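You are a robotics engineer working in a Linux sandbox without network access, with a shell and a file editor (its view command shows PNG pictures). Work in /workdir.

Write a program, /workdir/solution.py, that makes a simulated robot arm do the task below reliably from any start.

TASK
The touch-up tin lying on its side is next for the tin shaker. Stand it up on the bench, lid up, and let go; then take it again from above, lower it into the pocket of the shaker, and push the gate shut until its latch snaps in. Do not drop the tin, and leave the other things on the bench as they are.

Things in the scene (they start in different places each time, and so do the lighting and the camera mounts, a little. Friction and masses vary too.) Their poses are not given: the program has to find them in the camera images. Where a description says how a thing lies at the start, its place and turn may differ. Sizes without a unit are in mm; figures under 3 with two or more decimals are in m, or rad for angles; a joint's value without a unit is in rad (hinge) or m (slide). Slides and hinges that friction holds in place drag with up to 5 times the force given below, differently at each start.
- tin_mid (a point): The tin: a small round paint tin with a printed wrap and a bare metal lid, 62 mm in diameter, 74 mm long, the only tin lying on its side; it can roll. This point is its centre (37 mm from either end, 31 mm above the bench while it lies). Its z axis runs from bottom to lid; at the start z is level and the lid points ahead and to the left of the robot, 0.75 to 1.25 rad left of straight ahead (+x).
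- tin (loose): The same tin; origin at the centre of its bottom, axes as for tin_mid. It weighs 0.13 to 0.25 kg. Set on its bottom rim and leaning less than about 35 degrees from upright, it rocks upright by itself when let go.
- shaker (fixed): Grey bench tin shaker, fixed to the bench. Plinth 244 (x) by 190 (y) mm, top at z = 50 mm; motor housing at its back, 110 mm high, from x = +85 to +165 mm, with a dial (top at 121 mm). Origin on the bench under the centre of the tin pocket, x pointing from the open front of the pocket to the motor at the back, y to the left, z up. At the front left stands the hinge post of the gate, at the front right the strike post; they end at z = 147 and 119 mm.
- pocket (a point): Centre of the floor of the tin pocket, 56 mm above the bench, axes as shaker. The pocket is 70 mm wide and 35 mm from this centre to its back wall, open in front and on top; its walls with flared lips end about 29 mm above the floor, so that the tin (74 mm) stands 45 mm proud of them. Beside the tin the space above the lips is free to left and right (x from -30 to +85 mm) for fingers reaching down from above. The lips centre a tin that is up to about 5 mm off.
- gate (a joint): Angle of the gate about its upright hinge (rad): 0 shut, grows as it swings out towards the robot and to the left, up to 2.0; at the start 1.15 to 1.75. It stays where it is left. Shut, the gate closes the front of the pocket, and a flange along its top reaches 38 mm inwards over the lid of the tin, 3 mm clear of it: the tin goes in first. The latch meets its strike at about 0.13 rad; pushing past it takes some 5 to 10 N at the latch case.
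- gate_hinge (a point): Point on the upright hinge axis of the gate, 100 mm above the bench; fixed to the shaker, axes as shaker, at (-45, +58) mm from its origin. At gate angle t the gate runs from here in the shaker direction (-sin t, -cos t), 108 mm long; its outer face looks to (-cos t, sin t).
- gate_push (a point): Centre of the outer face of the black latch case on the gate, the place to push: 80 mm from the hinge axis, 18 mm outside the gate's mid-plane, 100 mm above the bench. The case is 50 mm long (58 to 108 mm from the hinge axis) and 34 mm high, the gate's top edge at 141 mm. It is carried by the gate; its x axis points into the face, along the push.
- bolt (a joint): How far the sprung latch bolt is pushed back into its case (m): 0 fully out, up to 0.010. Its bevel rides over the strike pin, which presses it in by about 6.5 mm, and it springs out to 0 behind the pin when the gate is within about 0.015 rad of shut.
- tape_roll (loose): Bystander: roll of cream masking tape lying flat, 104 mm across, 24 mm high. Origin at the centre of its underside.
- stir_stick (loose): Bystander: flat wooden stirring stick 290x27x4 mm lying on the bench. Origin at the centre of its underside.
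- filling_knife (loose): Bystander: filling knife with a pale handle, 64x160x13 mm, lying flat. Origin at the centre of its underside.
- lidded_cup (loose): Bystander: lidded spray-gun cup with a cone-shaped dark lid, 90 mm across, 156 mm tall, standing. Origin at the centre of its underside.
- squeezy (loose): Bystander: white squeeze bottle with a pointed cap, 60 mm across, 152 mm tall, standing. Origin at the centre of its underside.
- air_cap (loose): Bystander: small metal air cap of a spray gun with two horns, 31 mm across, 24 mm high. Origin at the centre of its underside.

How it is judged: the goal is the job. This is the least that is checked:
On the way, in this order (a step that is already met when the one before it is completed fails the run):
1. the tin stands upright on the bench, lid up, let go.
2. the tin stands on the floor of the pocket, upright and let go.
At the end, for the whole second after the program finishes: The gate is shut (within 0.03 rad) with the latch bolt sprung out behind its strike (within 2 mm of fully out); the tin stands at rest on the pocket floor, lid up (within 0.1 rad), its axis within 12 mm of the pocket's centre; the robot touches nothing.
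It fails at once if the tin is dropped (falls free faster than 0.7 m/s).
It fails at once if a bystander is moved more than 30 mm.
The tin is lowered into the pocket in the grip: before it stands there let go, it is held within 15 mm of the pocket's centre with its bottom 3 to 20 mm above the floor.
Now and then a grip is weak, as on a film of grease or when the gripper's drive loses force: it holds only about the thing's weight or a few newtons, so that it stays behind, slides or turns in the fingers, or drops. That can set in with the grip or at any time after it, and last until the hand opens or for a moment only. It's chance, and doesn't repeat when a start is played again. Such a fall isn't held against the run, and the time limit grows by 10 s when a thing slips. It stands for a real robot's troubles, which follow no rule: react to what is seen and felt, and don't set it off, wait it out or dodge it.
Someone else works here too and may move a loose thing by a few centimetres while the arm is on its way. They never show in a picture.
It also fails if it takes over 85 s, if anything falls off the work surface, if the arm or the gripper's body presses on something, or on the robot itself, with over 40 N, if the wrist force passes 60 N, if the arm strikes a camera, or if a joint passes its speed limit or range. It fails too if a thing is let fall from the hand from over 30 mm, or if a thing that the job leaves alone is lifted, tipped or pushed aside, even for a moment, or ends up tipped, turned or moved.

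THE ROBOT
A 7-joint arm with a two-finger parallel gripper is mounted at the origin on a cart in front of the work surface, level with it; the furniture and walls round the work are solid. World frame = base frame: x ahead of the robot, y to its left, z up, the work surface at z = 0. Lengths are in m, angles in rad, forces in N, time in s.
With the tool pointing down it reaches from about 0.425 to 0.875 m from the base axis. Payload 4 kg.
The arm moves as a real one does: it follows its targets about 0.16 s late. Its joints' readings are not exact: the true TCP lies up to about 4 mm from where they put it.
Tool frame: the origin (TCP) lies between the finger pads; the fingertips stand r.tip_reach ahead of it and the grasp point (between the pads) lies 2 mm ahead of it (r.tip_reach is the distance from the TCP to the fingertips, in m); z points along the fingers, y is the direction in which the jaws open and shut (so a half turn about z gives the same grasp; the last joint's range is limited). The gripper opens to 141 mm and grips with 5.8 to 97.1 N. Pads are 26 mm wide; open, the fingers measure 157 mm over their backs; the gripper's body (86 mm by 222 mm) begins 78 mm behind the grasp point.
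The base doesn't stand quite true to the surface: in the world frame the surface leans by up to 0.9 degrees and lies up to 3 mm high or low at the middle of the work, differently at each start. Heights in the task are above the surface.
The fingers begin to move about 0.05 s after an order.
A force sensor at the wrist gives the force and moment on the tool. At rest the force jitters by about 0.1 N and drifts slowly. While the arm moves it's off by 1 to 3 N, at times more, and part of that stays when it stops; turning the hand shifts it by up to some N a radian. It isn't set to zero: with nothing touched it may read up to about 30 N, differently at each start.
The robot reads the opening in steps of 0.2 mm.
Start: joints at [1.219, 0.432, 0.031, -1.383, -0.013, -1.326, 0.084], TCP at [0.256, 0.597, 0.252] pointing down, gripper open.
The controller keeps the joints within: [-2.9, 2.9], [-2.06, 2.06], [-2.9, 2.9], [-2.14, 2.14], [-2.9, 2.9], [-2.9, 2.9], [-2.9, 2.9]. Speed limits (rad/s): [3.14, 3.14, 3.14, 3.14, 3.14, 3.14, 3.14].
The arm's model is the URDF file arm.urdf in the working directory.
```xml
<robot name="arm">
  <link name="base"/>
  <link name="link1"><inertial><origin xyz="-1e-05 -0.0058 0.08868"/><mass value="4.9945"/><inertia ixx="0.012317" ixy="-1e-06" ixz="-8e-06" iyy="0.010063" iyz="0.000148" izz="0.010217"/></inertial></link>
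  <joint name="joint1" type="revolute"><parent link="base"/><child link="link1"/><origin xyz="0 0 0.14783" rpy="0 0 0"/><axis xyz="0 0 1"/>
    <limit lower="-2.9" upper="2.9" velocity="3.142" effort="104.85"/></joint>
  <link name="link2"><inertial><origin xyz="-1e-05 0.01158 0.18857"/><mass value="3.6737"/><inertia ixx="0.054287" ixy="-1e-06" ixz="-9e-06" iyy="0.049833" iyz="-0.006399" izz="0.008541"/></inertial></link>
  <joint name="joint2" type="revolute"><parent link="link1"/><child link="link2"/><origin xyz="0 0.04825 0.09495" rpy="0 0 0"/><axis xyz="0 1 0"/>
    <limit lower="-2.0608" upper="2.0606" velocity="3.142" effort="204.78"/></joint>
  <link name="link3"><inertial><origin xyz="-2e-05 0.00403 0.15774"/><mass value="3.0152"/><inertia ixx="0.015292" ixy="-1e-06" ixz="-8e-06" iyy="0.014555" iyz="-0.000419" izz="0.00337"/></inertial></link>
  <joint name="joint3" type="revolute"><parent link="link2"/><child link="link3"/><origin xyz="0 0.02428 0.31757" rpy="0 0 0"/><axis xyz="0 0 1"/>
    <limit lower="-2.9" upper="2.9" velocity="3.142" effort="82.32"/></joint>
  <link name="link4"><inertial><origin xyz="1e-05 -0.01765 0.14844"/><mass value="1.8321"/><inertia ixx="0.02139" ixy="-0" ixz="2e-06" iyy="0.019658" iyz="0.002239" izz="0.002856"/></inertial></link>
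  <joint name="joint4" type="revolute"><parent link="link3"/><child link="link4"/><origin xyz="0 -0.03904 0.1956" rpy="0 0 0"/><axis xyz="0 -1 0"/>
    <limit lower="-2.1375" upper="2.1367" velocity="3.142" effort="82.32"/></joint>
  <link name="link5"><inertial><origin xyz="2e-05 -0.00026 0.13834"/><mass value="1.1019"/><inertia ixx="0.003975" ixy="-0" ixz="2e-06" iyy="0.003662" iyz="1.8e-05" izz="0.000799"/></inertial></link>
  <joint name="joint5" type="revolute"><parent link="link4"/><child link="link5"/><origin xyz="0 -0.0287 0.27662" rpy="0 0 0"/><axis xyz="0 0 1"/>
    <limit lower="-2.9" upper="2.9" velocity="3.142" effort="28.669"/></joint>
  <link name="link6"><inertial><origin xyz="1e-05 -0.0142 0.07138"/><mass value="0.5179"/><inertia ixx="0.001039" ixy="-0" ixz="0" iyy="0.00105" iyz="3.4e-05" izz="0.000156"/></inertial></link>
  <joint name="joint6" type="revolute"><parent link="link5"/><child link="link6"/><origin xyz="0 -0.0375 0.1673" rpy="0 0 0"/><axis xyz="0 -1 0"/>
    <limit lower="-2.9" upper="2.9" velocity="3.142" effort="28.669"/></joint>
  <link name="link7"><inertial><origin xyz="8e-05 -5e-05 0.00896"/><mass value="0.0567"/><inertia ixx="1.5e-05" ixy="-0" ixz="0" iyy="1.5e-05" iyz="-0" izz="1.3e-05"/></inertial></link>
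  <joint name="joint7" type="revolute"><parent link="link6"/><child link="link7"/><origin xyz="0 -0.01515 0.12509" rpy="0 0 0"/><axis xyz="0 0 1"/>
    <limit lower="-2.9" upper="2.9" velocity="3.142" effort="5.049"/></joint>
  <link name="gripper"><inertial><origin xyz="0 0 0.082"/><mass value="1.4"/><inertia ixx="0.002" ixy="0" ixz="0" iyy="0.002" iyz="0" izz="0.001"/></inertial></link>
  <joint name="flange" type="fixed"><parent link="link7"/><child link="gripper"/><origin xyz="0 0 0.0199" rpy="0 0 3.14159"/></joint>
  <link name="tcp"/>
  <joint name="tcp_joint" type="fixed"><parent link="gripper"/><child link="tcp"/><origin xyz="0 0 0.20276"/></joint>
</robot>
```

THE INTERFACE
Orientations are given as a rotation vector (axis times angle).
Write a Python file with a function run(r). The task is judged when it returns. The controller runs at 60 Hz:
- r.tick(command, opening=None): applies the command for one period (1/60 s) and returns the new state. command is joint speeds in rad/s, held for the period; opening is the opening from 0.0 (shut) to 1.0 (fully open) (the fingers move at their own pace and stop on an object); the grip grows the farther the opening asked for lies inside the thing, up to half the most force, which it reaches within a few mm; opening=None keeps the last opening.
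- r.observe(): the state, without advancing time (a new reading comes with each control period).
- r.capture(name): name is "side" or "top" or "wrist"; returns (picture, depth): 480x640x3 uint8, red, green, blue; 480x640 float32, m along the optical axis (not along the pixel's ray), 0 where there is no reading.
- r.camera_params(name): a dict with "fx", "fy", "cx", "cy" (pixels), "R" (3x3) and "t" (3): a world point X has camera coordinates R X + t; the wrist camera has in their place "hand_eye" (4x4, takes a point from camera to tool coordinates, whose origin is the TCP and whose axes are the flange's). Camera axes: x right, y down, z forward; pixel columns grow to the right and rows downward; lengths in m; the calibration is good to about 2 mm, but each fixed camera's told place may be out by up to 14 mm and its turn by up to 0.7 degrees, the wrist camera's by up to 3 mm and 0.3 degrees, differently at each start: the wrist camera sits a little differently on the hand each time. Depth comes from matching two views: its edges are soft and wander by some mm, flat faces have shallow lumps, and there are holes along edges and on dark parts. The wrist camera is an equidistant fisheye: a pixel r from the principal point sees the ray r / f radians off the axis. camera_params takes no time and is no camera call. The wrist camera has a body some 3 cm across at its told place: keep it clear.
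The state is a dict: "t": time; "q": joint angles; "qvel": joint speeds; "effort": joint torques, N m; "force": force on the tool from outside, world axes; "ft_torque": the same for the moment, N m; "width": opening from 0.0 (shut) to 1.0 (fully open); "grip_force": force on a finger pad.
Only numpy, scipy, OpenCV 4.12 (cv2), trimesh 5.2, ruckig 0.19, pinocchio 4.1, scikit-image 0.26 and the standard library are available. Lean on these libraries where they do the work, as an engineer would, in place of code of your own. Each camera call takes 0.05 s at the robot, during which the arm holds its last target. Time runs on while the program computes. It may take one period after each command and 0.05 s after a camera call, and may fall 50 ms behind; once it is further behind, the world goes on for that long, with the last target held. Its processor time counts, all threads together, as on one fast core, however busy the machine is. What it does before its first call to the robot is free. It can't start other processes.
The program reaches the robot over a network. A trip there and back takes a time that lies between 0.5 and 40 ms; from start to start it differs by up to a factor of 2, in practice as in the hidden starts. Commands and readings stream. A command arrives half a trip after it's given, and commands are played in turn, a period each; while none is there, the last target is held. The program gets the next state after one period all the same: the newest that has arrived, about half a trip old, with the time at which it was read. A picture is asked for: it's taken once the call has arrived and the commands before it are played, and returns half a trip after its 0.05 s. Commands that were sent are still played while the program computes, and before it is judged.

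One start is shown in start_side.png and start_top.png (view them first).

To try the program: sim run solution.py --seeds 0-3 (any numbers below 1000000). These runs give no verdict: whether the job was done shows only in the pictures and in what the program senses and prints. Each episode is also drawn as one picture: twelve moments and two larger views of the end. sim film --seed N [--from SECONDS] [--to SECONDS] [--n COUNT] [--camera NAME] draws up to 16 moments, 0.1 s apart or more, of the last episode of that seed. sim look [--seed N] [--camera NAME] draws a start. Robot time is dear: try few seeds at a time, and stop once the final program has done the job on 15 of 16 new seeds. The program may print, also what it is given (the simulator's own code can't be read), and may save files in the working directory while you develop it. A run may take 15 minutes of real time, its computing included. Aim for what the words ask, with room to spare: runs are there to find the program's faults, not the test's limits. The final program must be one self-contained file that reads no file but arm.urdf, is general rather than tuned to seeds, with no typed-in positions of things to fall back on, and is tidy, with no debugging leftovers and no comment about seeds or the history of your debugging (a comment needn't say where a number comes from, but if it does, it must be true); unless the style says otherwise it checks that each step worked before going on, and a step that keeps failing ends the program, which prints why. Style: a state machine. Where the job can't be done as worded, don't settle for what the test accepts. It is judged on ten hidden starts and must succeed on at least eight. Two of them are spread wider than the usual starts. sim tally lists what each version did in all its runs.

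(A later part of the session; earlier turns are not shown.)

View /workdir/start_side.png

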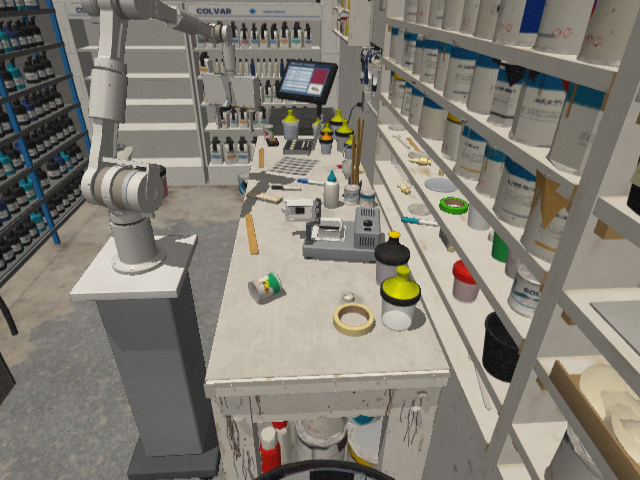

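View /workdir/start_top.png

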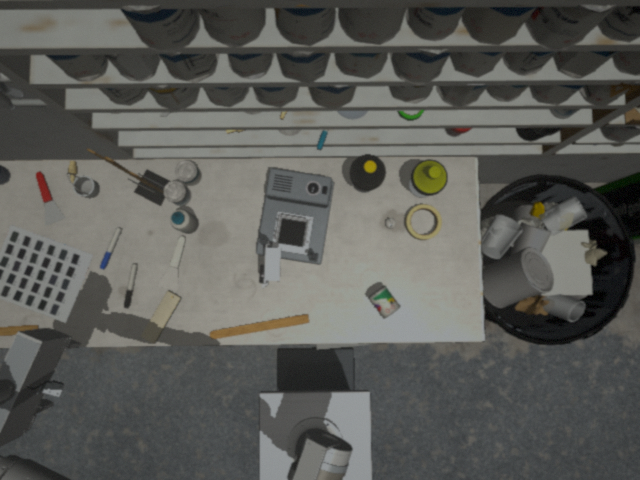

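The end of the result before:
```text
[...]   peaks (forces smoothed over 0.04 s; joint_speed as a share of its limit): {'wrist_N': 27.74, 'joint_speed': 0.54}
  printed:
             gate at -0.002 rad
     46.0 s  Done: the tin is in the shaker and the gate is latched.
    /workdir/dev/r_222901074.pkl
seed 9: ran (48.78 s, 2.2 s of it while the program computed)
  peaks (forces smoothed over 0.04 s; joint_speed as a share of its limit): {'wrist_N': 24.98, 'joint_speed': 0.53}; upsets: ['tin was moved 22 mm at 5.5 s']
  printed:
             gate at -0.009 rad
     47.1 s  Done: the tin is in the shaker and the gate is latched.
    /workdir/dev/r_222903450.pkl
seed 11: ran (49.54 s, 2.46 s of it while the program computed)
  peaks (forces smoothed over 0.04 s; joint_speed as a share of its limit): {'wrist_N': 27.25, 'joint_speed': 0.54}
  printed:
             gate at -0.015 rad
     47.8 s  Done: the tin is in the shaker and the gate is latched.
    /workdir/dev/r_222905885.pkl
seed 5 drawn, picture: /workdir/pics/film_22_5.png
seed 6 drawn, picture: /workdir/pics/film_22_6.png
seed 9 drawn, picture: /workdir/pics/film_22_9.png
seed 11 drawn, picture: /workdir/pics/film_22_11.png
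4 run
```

```bash
cd /workdir; rm dev/r_*.pkl; sim run dev/rec.py --seeds 13-24 > dev/o.txt; grep -v -e '\] tin' -e 'shaker \[' -e ' s  [A-Z_]*$' -e printed -e drawn dev/o.txt; grep -E ' g ([1-3][0-9]|4[0-6]|[1-9])$' dev/o.txt
```

```text
seed 13: ran (47.7 s, 2.18 s of it while the program computed)
  peaks (forces smoothed over 0.04 s; joint_speed as a share of its limit): {'wrist_N': 25.95, 'joint_speed': 0.54}; upsets: ['tin was moved 32 mm at 5.2 s']
             gate at -0.001 rad
     46.1 s  Done: the tin is in the shaker and the gate is latched.
    /workdir/dev/r_223002035.pkl
seed 14: ran (60.34 s, 3.12 s of it while the program computed)
  peaks (forces smoothed over 0.04 s; joint_speed as a share of its limit): {'wrist_N': 26.19, 'joint_speed': 0.53}
             gate at -0.010 rad
     58.4 s  Done: the tin is in the shaker and the gate is latched.
    /workdir/dev/r_223022561.pkl
seed 15: ran (47.43 s, 2.28 s of it while the program computed)
  peaks (forces smoothed over 0.04 s; joint_speed as a share of its limit): {'wrist_N': 27.91, 'joint_speed': 0.53}
             gate at 0.000 rad
     45.8 s  Done: the tin is in the shaker and the gate is latched.
    /workdir/dev/r_223004614.pkl
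seed 16: ran (47.42 s, 2.44 s of it while the program computed)
  peaks (forces smoothed over 0.04 s; joint_speed as a share of its limit): {'wrist_N': 27.04, 'joint_speed': 0.54}; upsets: ['tin was moved 20 mm at 5.1 s']
             gate at 0.006 rad
     45.8 s  Done: the tin is in the shaker and the gate is latched.
    /workdir/dev/r_223005772.pkl
seed 17: ran (47.23 s, 2.4 s of it while the program computed)
  peaks (forces smoothed over 0.04 s; joint_speed as a share of its limit): {'wrist_N': 24.21, 'joint_speed': 0.54}
             gate at 0.000 rad
     45.6 s  Done: the tin is in the shaker and the gate is latched.
    /workdir/dev/r_223087164.pkl
seed 18: ran (50.82 s, 2.62 s of it while the program computed)
  peaks (forces smoothed over 0.04 s; joint_speed as a share of its limit): {'wrist_N': 26.18, 'joint_speed': 0.54}; upsets: ['tin was moved 35 mm at 5.5 s']
             gate at -0.011 rad
     49.1 s  Done: the tin is in the shaker and the gate is latched.
    /workdir/dev/r_223096913.pkl
seed 19: ran (59.77 s, 2.58 s of it while the program computed)
  peaks (forces smoothed over 0.04 s; joint_speed as a share of its limit): {'wrist_N': 27.85, 'joint_speed': 0.53}
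             gate at -0.002 rad
     58.0 s  Done: the tin is in the shaker and the gate is latched.
    /workdir/dev/r_223117246.pkl
seed 20: ran (49.42 s, 2.3 s of it while the program computed)
  peaks (forces smoothed over 0.04 s; joint_speed as a share of its limit): {'wrist_N': 25.48, 'joint_speed': 0.53}; upsets: ['tin was moved 26 mm at 5.3 s']
             gate at -0.004 rad
     47.8 s  Done: the tin is in the shaker and the gate is latched.
    /workdir/dev/r_223118161.pkl
seed 21: ran (56.88 s, 2.54 s of it while the program computed)
  peaks (forces smoothed over 0.04 s; joint_speed as a share of its limit): {'wrist_N': 24.96, 'joint_speed': 0.53}
             GRASP failed: the tin did not come up with the hand
             gate at 0.001 rad
     55.2 s  Done: the tin is in the shaker and the gate is latched.
    /workdir/dev/r_223194123.pkl
seed 22: ran (49.04 s, 2.46 s of it while the program computed)
  peaks (forces smoothed over 0.04 s; joint_speed as a share of its limit): {'wrist_N': 26.73, 'joint_speed': 0.52}
             gate at -0.017 rad
     47.3 s  Done: the tin is in the shaker and the gate is latched.
    /workdir/dev/r_223182643.pkl
seed 23: ran (49.56 s, 2.58 s of it while the program computed)
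  peaks (forces smoothed over 0.04 s; joint_speed as a share of its limit): {'wrist_N': 25.53, 'joint_speed': 0.54}; upsets: ['tin was moved 27 mm at 5.2 s']
             gate at -0.013 rad
     47.8 s  Done: the tin is in the shaker and the gate is latched.
    /workdir/dev/r_223203661.pkl
seed 24: ran (48.06 s, 2.26 s of it while the program computed)
  peaks (forces smoothed over 0.04 s; joint_speed as a share of its limit): {'wrist_N': 27.64, 'joint_speed': 0.53}; upsets: ['tin was moved 35 mm at 5.7 s']
             gate at -0.009 rad
     46.4 s  Done: the tin is in the shaker and the gate is latched.
    /workdir/dev/r_223207576.pkl
12 run
              [11] tin [ 0.4432 -0.2923  0.0344] [-0.0028 -0.0056  1.    ] tool [0.0001 0.0007 0.0375] [-0.0033  0.0048 -1.    ] w 62.0 g 11
```

```bash
cd /workdir; awk '/^seed (14|19|21): /{p=1} /^seed (15|20|22): /{p=0} p' dev/o.txt | cut -c1-150; sim tally | tail -4
```

```text
seed 14: ran (60.34 s, 3.12 s of it while the program computed)
  peaks (forces smoothed over 0.04 s; joint_speed as a share of its limit): {'wrist_N': 26.19, 'joint_speed': 0.53}
  printed:
      0.0 s  SURVEY
              shaker [0.6295 0.1073 0.     0.15  ] [0.6287 0.0869 0.0001 0.1744] 0.0
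              shaker [0.6287 0.0869 0.0001 0.1744] [0.6288 0.0872 0.     0.1744] 0.0
      4.2 s  FIND_TIN
              [3] tin [ 0.5224 -0.3274  0.0302] [0.7828 0.6222 0.0038] tool [ 0.0022 -0.01    0.1703] [ 0.8791 -0.4766 -0.0045] w 141.1 g 0
      6.3 s  GRASP
              [4] tin [ 0.523  -0.3278  0.0308] [0.7853 0.6191 0.0018] tool [0.0004 0.0005 0.0982] [ 0.9967  0.0051 -0.0806] w 141.1 g 0
              [5] tin [ 0.5228 -0.3282  0.031 ] [0.7928 0.6094 0.0051] tool [-0.0023  0.001   0.014 ] [ 0.9964  0.0154 -0.0832] w 141.1 g 0
              [6] tin [ 0.5222 -0.3287  0.0503] [0.7879 0.6158 0.003 ] tool [-0.0022  0.0015  0.0136] [ 0.9966  0.0069 -0.0825] w 61.3 g 48
     11.4 s  STAND
              [7] tin [ 0.5017 -0.298   0.056 ] [ 0.79    0.6131 -0.0003] tool [-0.0022  0.0015  0.0136] [ 0.9965  0.0079 -0.0828] w 61.3 g 48
     14.6 s  RELEASE
     16.7 s  FIND_TIN
              [8] tin [ 0.5015 -0.2955  0.0302] [ 0.7891  0.6143 -0.0002] tool [-0.0013 -0.0009  0.17  ] [ 0.885  -0.4656  0.0003] w 141.1 g 0
     17.9 s  GRASP
              [9] tin [ 0.5028 -0.2968  0.0323] [ 0.7892  0.6142 -0.0027] tool [-0.0002  0.0015  0.0826] [ 0.7894 -0.0006 -0.6139] w 141.1 g 0
              [10] tin [ 0.503  -0.2968  0.033 ] [ 0.7864  0.6174 -0.0196] tool [-0.0016  0.0006  0.0005] [ 0.8013 -0.0019 -0.5983] w 141.1 g 0
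              [11] tin [ 0.5028 -0.2971  0.052 ] [ 0.7887  0.6147 -0.0106] tool [-0.0014  0.0011  0.0005] [ 0.7951  0.0021 -0.6065] w 61.8 g 49
     23.4 s  STAND
              [12] tin [ 0.5021 -0.2968  0.0638] [0.0026 0.0031 1.    ] tool [-0.0018  0.0013  0.0003] [ 0.7957  0.     -0.6056] w 61.8 g 49
     29.0 s  RELEASE
     31.2 s  FIND_TIN
              [13] tin [ 0.5011 -0.2971  0.0356] [-0.0024 -0.0031  1.    ] tool [-0.002   0.0025  0.1649] [-0.0019  0.0013 -1.    ] w 141.1 g 0
     33.3 s  GRASP
              [14] tin [ 0.5016 -0.2969  0.0361] [-0.0057 -0.0092  0.9999] tool [-0.0003  0.0004  0.1029] [-0.0073  0.0084 -0.9999] w 141.1 g 0
              [15] tin [ 0.5014 -0.2976  0.0363] [-0.0074 -0.0061  1.    ] tool [-0.0013  0.0018  0.018 ] [-0.0087  0.0047 -1.    ] w 141.1 g 0
              [16] tin [ 0.5012 -0.2971  0.0555] [-0.0021 -0.0107  0.9999] tool [-0.0012  0.0017  0.0177] [-0.0045  0.0096 -0.9999] w 61.6 g 49
     37.7 s  CARRY
              [17] tin [ 0.6546 -0.0581  0.1401] [ 0.0018 -0.0115  0.9999] tool [-0.0012  0.0016  0.0178] [-0.0052  0.011  -0.9999] w 61.6 g 49
     41.0 s  INSERT
              [18] tin [0.6285 0.0887 0.14  ] [ 0.0018 -0.01    0.9999] tool [-0.0012  0.0015  0.0177] [-0.0055  0.0101 -0.9999] w 61.6 g 49
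              [19] tin [0.6288 0.0866 0.093 ] [-0.0047 -0.009   0.9999] tool [-0.001   0.0017  0.0176] [-0.0128  0.0075 -0.9999] w 61.6 g 49
     45.2 s  RELEASE
     46.8 s  FIND_TIN
              [20] tin [0.6287 0.0874 0.0927] [-0.0052 -0.0011  1.    ] tool [-0.0017 -0.      0.108 ] [-0.0033 -0.001  -1.    ] w 140.9 g 0
     47.3 s  PUSH_GATE
     57.5 s  CHECK_GATE
              shaker [0.6288 0.0872 0.     0.1744] [0.6289 0.0882 0.     0.1746] 1.5257558370755475
             gate at -0.010 rad
     58.4 s  Done: the tin is in the shaker and the gate is latched.
    /workdir/dev/r_223022561.pkl
seed 19: ran (59.77 s, 2.58 s of it while the program computed)
  peaks (forces smoothed over 0.04 s; joint_speed as a share of its limit): {'wrist_N': 27.85, 'joint_speed': 0.53}
  printed:
      0.0 s  SURVEY
              shaker [ 0.6211  0.1722  0.     -0.05  ] [ 0.6109  0.1564 -0.     -0.0411] 0.0
              shaker [ 0.6109  0.1564 -0.     -0.0411] [ 0.6111  0.1573 -0.0001 -0.0398] 0.0
      3.9 s  FIND_TIN
              [3] tin [ 0.5759 -0.3467  0.0286] [0.6478 0.7618 0.0065] tool [ 0.0007 -0.0041  0.172 ] [ 0.6198 -0.7847 -0.0091] w 141.1 g 0
      6.3 s  GRASP
              [4] tin [ 0.5748 -0.346   0.0285] [0.6405 0.768  0.0068] tool [-0.0006 -0.002   0.0849] [ 0.9534 -0.0082  0.3015] w 141.1 g 0
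              [5] tin [ 0.5755 -0.3456  0.0286] [0.6346 0.7728 0.0095] tool [-0.0004 -0.0005  0.    ] [ 0.954  -0.0069  0.2998] w 141.1 g 0
              [6] tin [ 0.5747 -0.345   0.0478] [0.6392 0.769  0.0102] tool [-0.0006 -0.0007 -0.0004] [ 0.9542 -0.0008  0.2992] w 61.6 g 49
     12.4 s  STAND
              [7] tin [ 0.5438 -0.3563  0.0538] [0.6308 0.776  0.0009] tool [-0.0005 -0.0007 -0.0004] [ 0.9541 -0.008   0.2993] w 61.6 g 49
     15.7 s  RELEASE
     17.8 s  FIND_TIN
              [8] tin [ 0.5446 -0.3574  0.0284] [0.6452 0.7639 0.0088] tool [-0.0009  0.0028  0.1725] [ 0.6145 -0.7889 -0.005 ] w 141.1 g 0
     19.5 s  GRASP
              [9] tin [ 0.5433 -0.3587  0.0292] [ 0.638   0.7701 -0.0004] tool [-0.0022  0.      0.0844] [ 0.9416 -0.0083 -0.3366] w 141.1 g 0
              [10] tin [ 0.5436 -0.3588  0.0293] [0.6409 0.7676 0.002 ] tool [ 0.0004  0.001  -0.0004] [ 0.9397  0.0038 -0.342 ] w 141.1 g 0
              [11] tin [ 0.5415 -0.3577  0.0483] [0.6413 0.7673 0.005 ] tool [ 0.0004 -0.0006 -0.0006] [ 0.9384  0.0036 -0.3454] w 61.6 g 49
     24.6 s  STAND
              [12] tin [ 0.5437 -0.3543  0.0607] [ 0.0016 -0.0024  1.    ] tool [-0.0001 -0.0007 -0.0007] [ 0.9388  0.0018 -0.3445] w 61.6 g 49
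     29.7 s  RELEASE
     32.0 s  FIND_TIN
              [13] tin [ 0.5433 -0.3535  0.0339] [-0.0035 -0.0103  0.9999] tool [0.0013 0.0002 0.1662] [-0.0036  0.0088 -1.    ] w 141.1 g 0
     34.5 s  GRASP
              [14] tin [ 0.5431 -0.3533  0.0342] [-0.0011 -0.0145  0.9999] tool [ 0.0008 -0.      0.1024] [-0.0023  0.015  -0.9999] w 141.1 g 0
              [15] tin [ 0.5431 -0.3539  0.0343] [-0.0106 -0.0001  0.9999] tool [0.0009 0.0009 0.0176] [-0.0123  0.0007 -0.9999] w 141.1 g 0
              [16] tin [ 0.543  -0.3516  0.0532] [-0.0083 -0.0018  1.    ] tool [ 0.0009 -0.0009  0.0174] [-0.0104  0.0015 -0.9999] w 61.6 g 49
     38.7 s  CARRY
              [17] tin [0.6039 0.008  0.1403] [0.0008 0.0003 1.    ] tool [ 0.0009 -0.0008  0.0174] [-0.0098  0.     -1.    ] w 61.6 g 49
     42.3 s  INSERT
              [18] tin [0.6101 0.1567 0.1393] [0.0021 0.0004 1.    ] tool [ 0.0009 -0.0007  0.0173] [-0.0098  0.0013 -1.    ] w 61.6 g 49
              [19] tin [0.6099 0.1569 0.0921] [-0.0077  0.0029  1.    ] tool [ 0.0012 -0.0006  0.0173] [-0.0203 -0.0007 -0.9998] w 61.6 g 49
     45.7 s  RELEASE
     47.2 s  FIND_TIN
              [20] tin [0.6102 0.1569 0.0922] [-0.0053 -0.0106  0.9999] tool [-0.0002 -0.0011  0.1071] [-0.0072  0.0123 -0.9999] w 140.9 g 0
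     47.7 s  PUSH_GATE
     57.1 s  CHECK_GATE
              shaker [ 0.6111  0.1573 -0.0001 -0.0398] [ 0.6111  0.1565 -0.0002 -0.0382] 1.219780740377504
             gate at -0.002 rad
     58.0 s  Done: the tin is in the shaker and the gate is latched.
    /workdir/dev/r_223117246.pkl
seed 21: ran (56.88 s, 2.54 s of it while the program computed)
  peaks (forces smoothed over 0.04 s; joint_speed as a share of its limit): {'wrist_N': 24.96, 'joint_speed': 0.53}
  printed:
      0.0 s  SURVEY
              shaker [0.6095 0.1073 0.     0.15  ] [0.5989 0.0953 0.     0.123 ] 0.0
              shaker [0.5989 0.0953 0.     0.123 ] [ 0.5987  0.0962 -0.      0.1284] 0.0
      4.0 s  FIND_TIN
              [3] tin [ 0.4615 -0.3     0.0282] [0.8027 0.5963 0.004 ] tool [-0.0005 -0.0022  0.1766] [ 0.8741 -0.4858 -0.0002] w 141.1 g 0
      6.2 s  GRASP
              [4] tin [ 0.4625 -0.3004  0.0291] [0.7919 0.6107 0.0072] tool [-0.0023  0.0037  0.085 ] [ 0.7844 -0.01   -0.6202] w 141.1 g 0
              [5] tin [ 0.4624 -0.3001  0.0298] [ 0.7909  0.6116 -0.0228] tool [-0.0022  0.0022 -0.0004] [ 0.8048  0.0033 -0.5935] w 141.1 g 0
              [6] tin [ 0.4613 -0.2992  0.0488] [ 0.7919  0.6106 -0.0078] tool [-0.0022  0.0014 -0.0001] [ 0.795   0.0059 -0.6066] w 61.6 g 49
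     11.6 s  STAND
              [7] tin [ 0.442  -0.2939  0.0602] [ 0.0013 -0.0053  1.    ] tool [-0.0025  0.0013 -0.0002] [ 0.7931  0.0027 -0.6091] w 61.6 g 49
     17.3 s  RELEASE
     19.5 s  FIND_TIN
              [8] tin [ 0.4438 -0.2905  0.0339] [-0.0037 -0.0031  1.    ] tool [ 0.0037 -0.0003  0.1646] [-0.0073 -0.0007 -1.    ] w 141.1 g 0
     21.8 s  GRASP
              [9] tin [ 0.4431 -0.2908  0.0342] [0.0009 0.0009 1.    ] tool [-0.0002 -0.0003  0.1026] [ 0.0011 -0.0012 -1.    ] w 141.1 g 0
              [10] tin [ 0.4434 -0.291   0.0344] [-0.0136 -0.0046  0.9999] tool [-0.0002 -0.001   0.0186] [-0.0125  0.0037 -0.9999] w 141.1 g 0
              [11] tin [ 0.4432 -0.2923  0.0344] [-0.0028 -0.0056  1.    ] tool [0.0001 0.0007 0.0375] [-0.0033  0.0048 -1.    ] w 62.0 g 11
             GRASP failed: the tin did not come up with the hand
     28.2 s  RECOVER
     30.4 s  FIND_TIN
              [12] tin [ 0.4454 -0.2946  0.0339] [-0.0033  0.0094  1.    ] tool [0.0015 0.0015 0.1669] [-0.0003 -0.0091 -1.    ] w 128.5 g 0
     30.9 s  GRASP
              [13] tin [ 0.4451 -0.2937  0.0342] [-0.0014  0.0032  1.    ] tool [-0.0001 -0.0006  0.1021] [-0.001  -0.0037 -1.    ] w 141.1 g 0
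              [14] tin [ 0.4452 -0.2938  0.0344] [-0.013  -0.0034  0.9999] tool [0.0002 0.0003 0.0175] [-0.0133  0.0015 -0.9999] w 141.1 g 0
              [15] tin [ 0.4453 -0.2944  0.0534] [-0.0107 -0.01    0.9999] tool [0.0003 0.001  0.0174] [-0.0116  0.0083 -0.9999] w 61.6 g 49
     35.5 s  CARRY
              [16] tin [ 0.6175 -0.0516  0.1396] [ 0.0019 -0.0079  1.    ] tool [0.0002 0.0007 0.0174] [-0.0109  0.0078 -0.9999] w 61.6 g 49
     38.8 s  INSERT
              [17] tin [0.5985 0.097  0.1392] [ 0.0016 -0.0085  1.    ] tool [0.0004 0.0011 0.0174] [-0.0121  0.0074 -0.9999] w 61.6 g 49
              [18] tin [0.598  0.0959 0.0927] [-0.0061 -0.0074  1.    ] tool [0.0004 0.0009 0.0173] [-0.021   0.0076 -0.9998] w 61.6 g 49
     42.2 s  RELEASE
     43.6 s  FIND_TIN
              [19] tin [0.598  0.096  0.0925] [-0.0005  0.0103  0.9999] tool [-0.0012  0.0013  0.1073] [ 0.0009 -0.0121 -0.9999] w 140.9 g 0
     44.2 s  PUSH_GATE
     54.4 s  CHECK_GATE
              shaker [ 0.5987  0.0962 -0.      0.1284] [ 0.5989  0.0961 -0.      0.1221] 1.6618090497931555
             gate at 0.001 rad
     55.2 s  Done: the tin is in the shaker and the gate is latched.
    /workdir/dev/r_223194123.pkl
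version 3, dev/rec.py: 5 runs, on seeds 0-4; peak wrist force 42 N, highest fall 0 mm, largest shift of a thing to be left alone 0 mm
version 4, dev/orbit.py: 1 runs, on seeds 1; peak wrist force 10 N, highest fall 0 mm, largest shift of a thing to be left alone 0 mm
version 5, dev/rec.py: 24 runs, on seeds 5-24; peak wrist force 28 N, highest fall 0 mm, largest shift of a thing to be left alone 0 mm
The program as it stands hasn't run.
```

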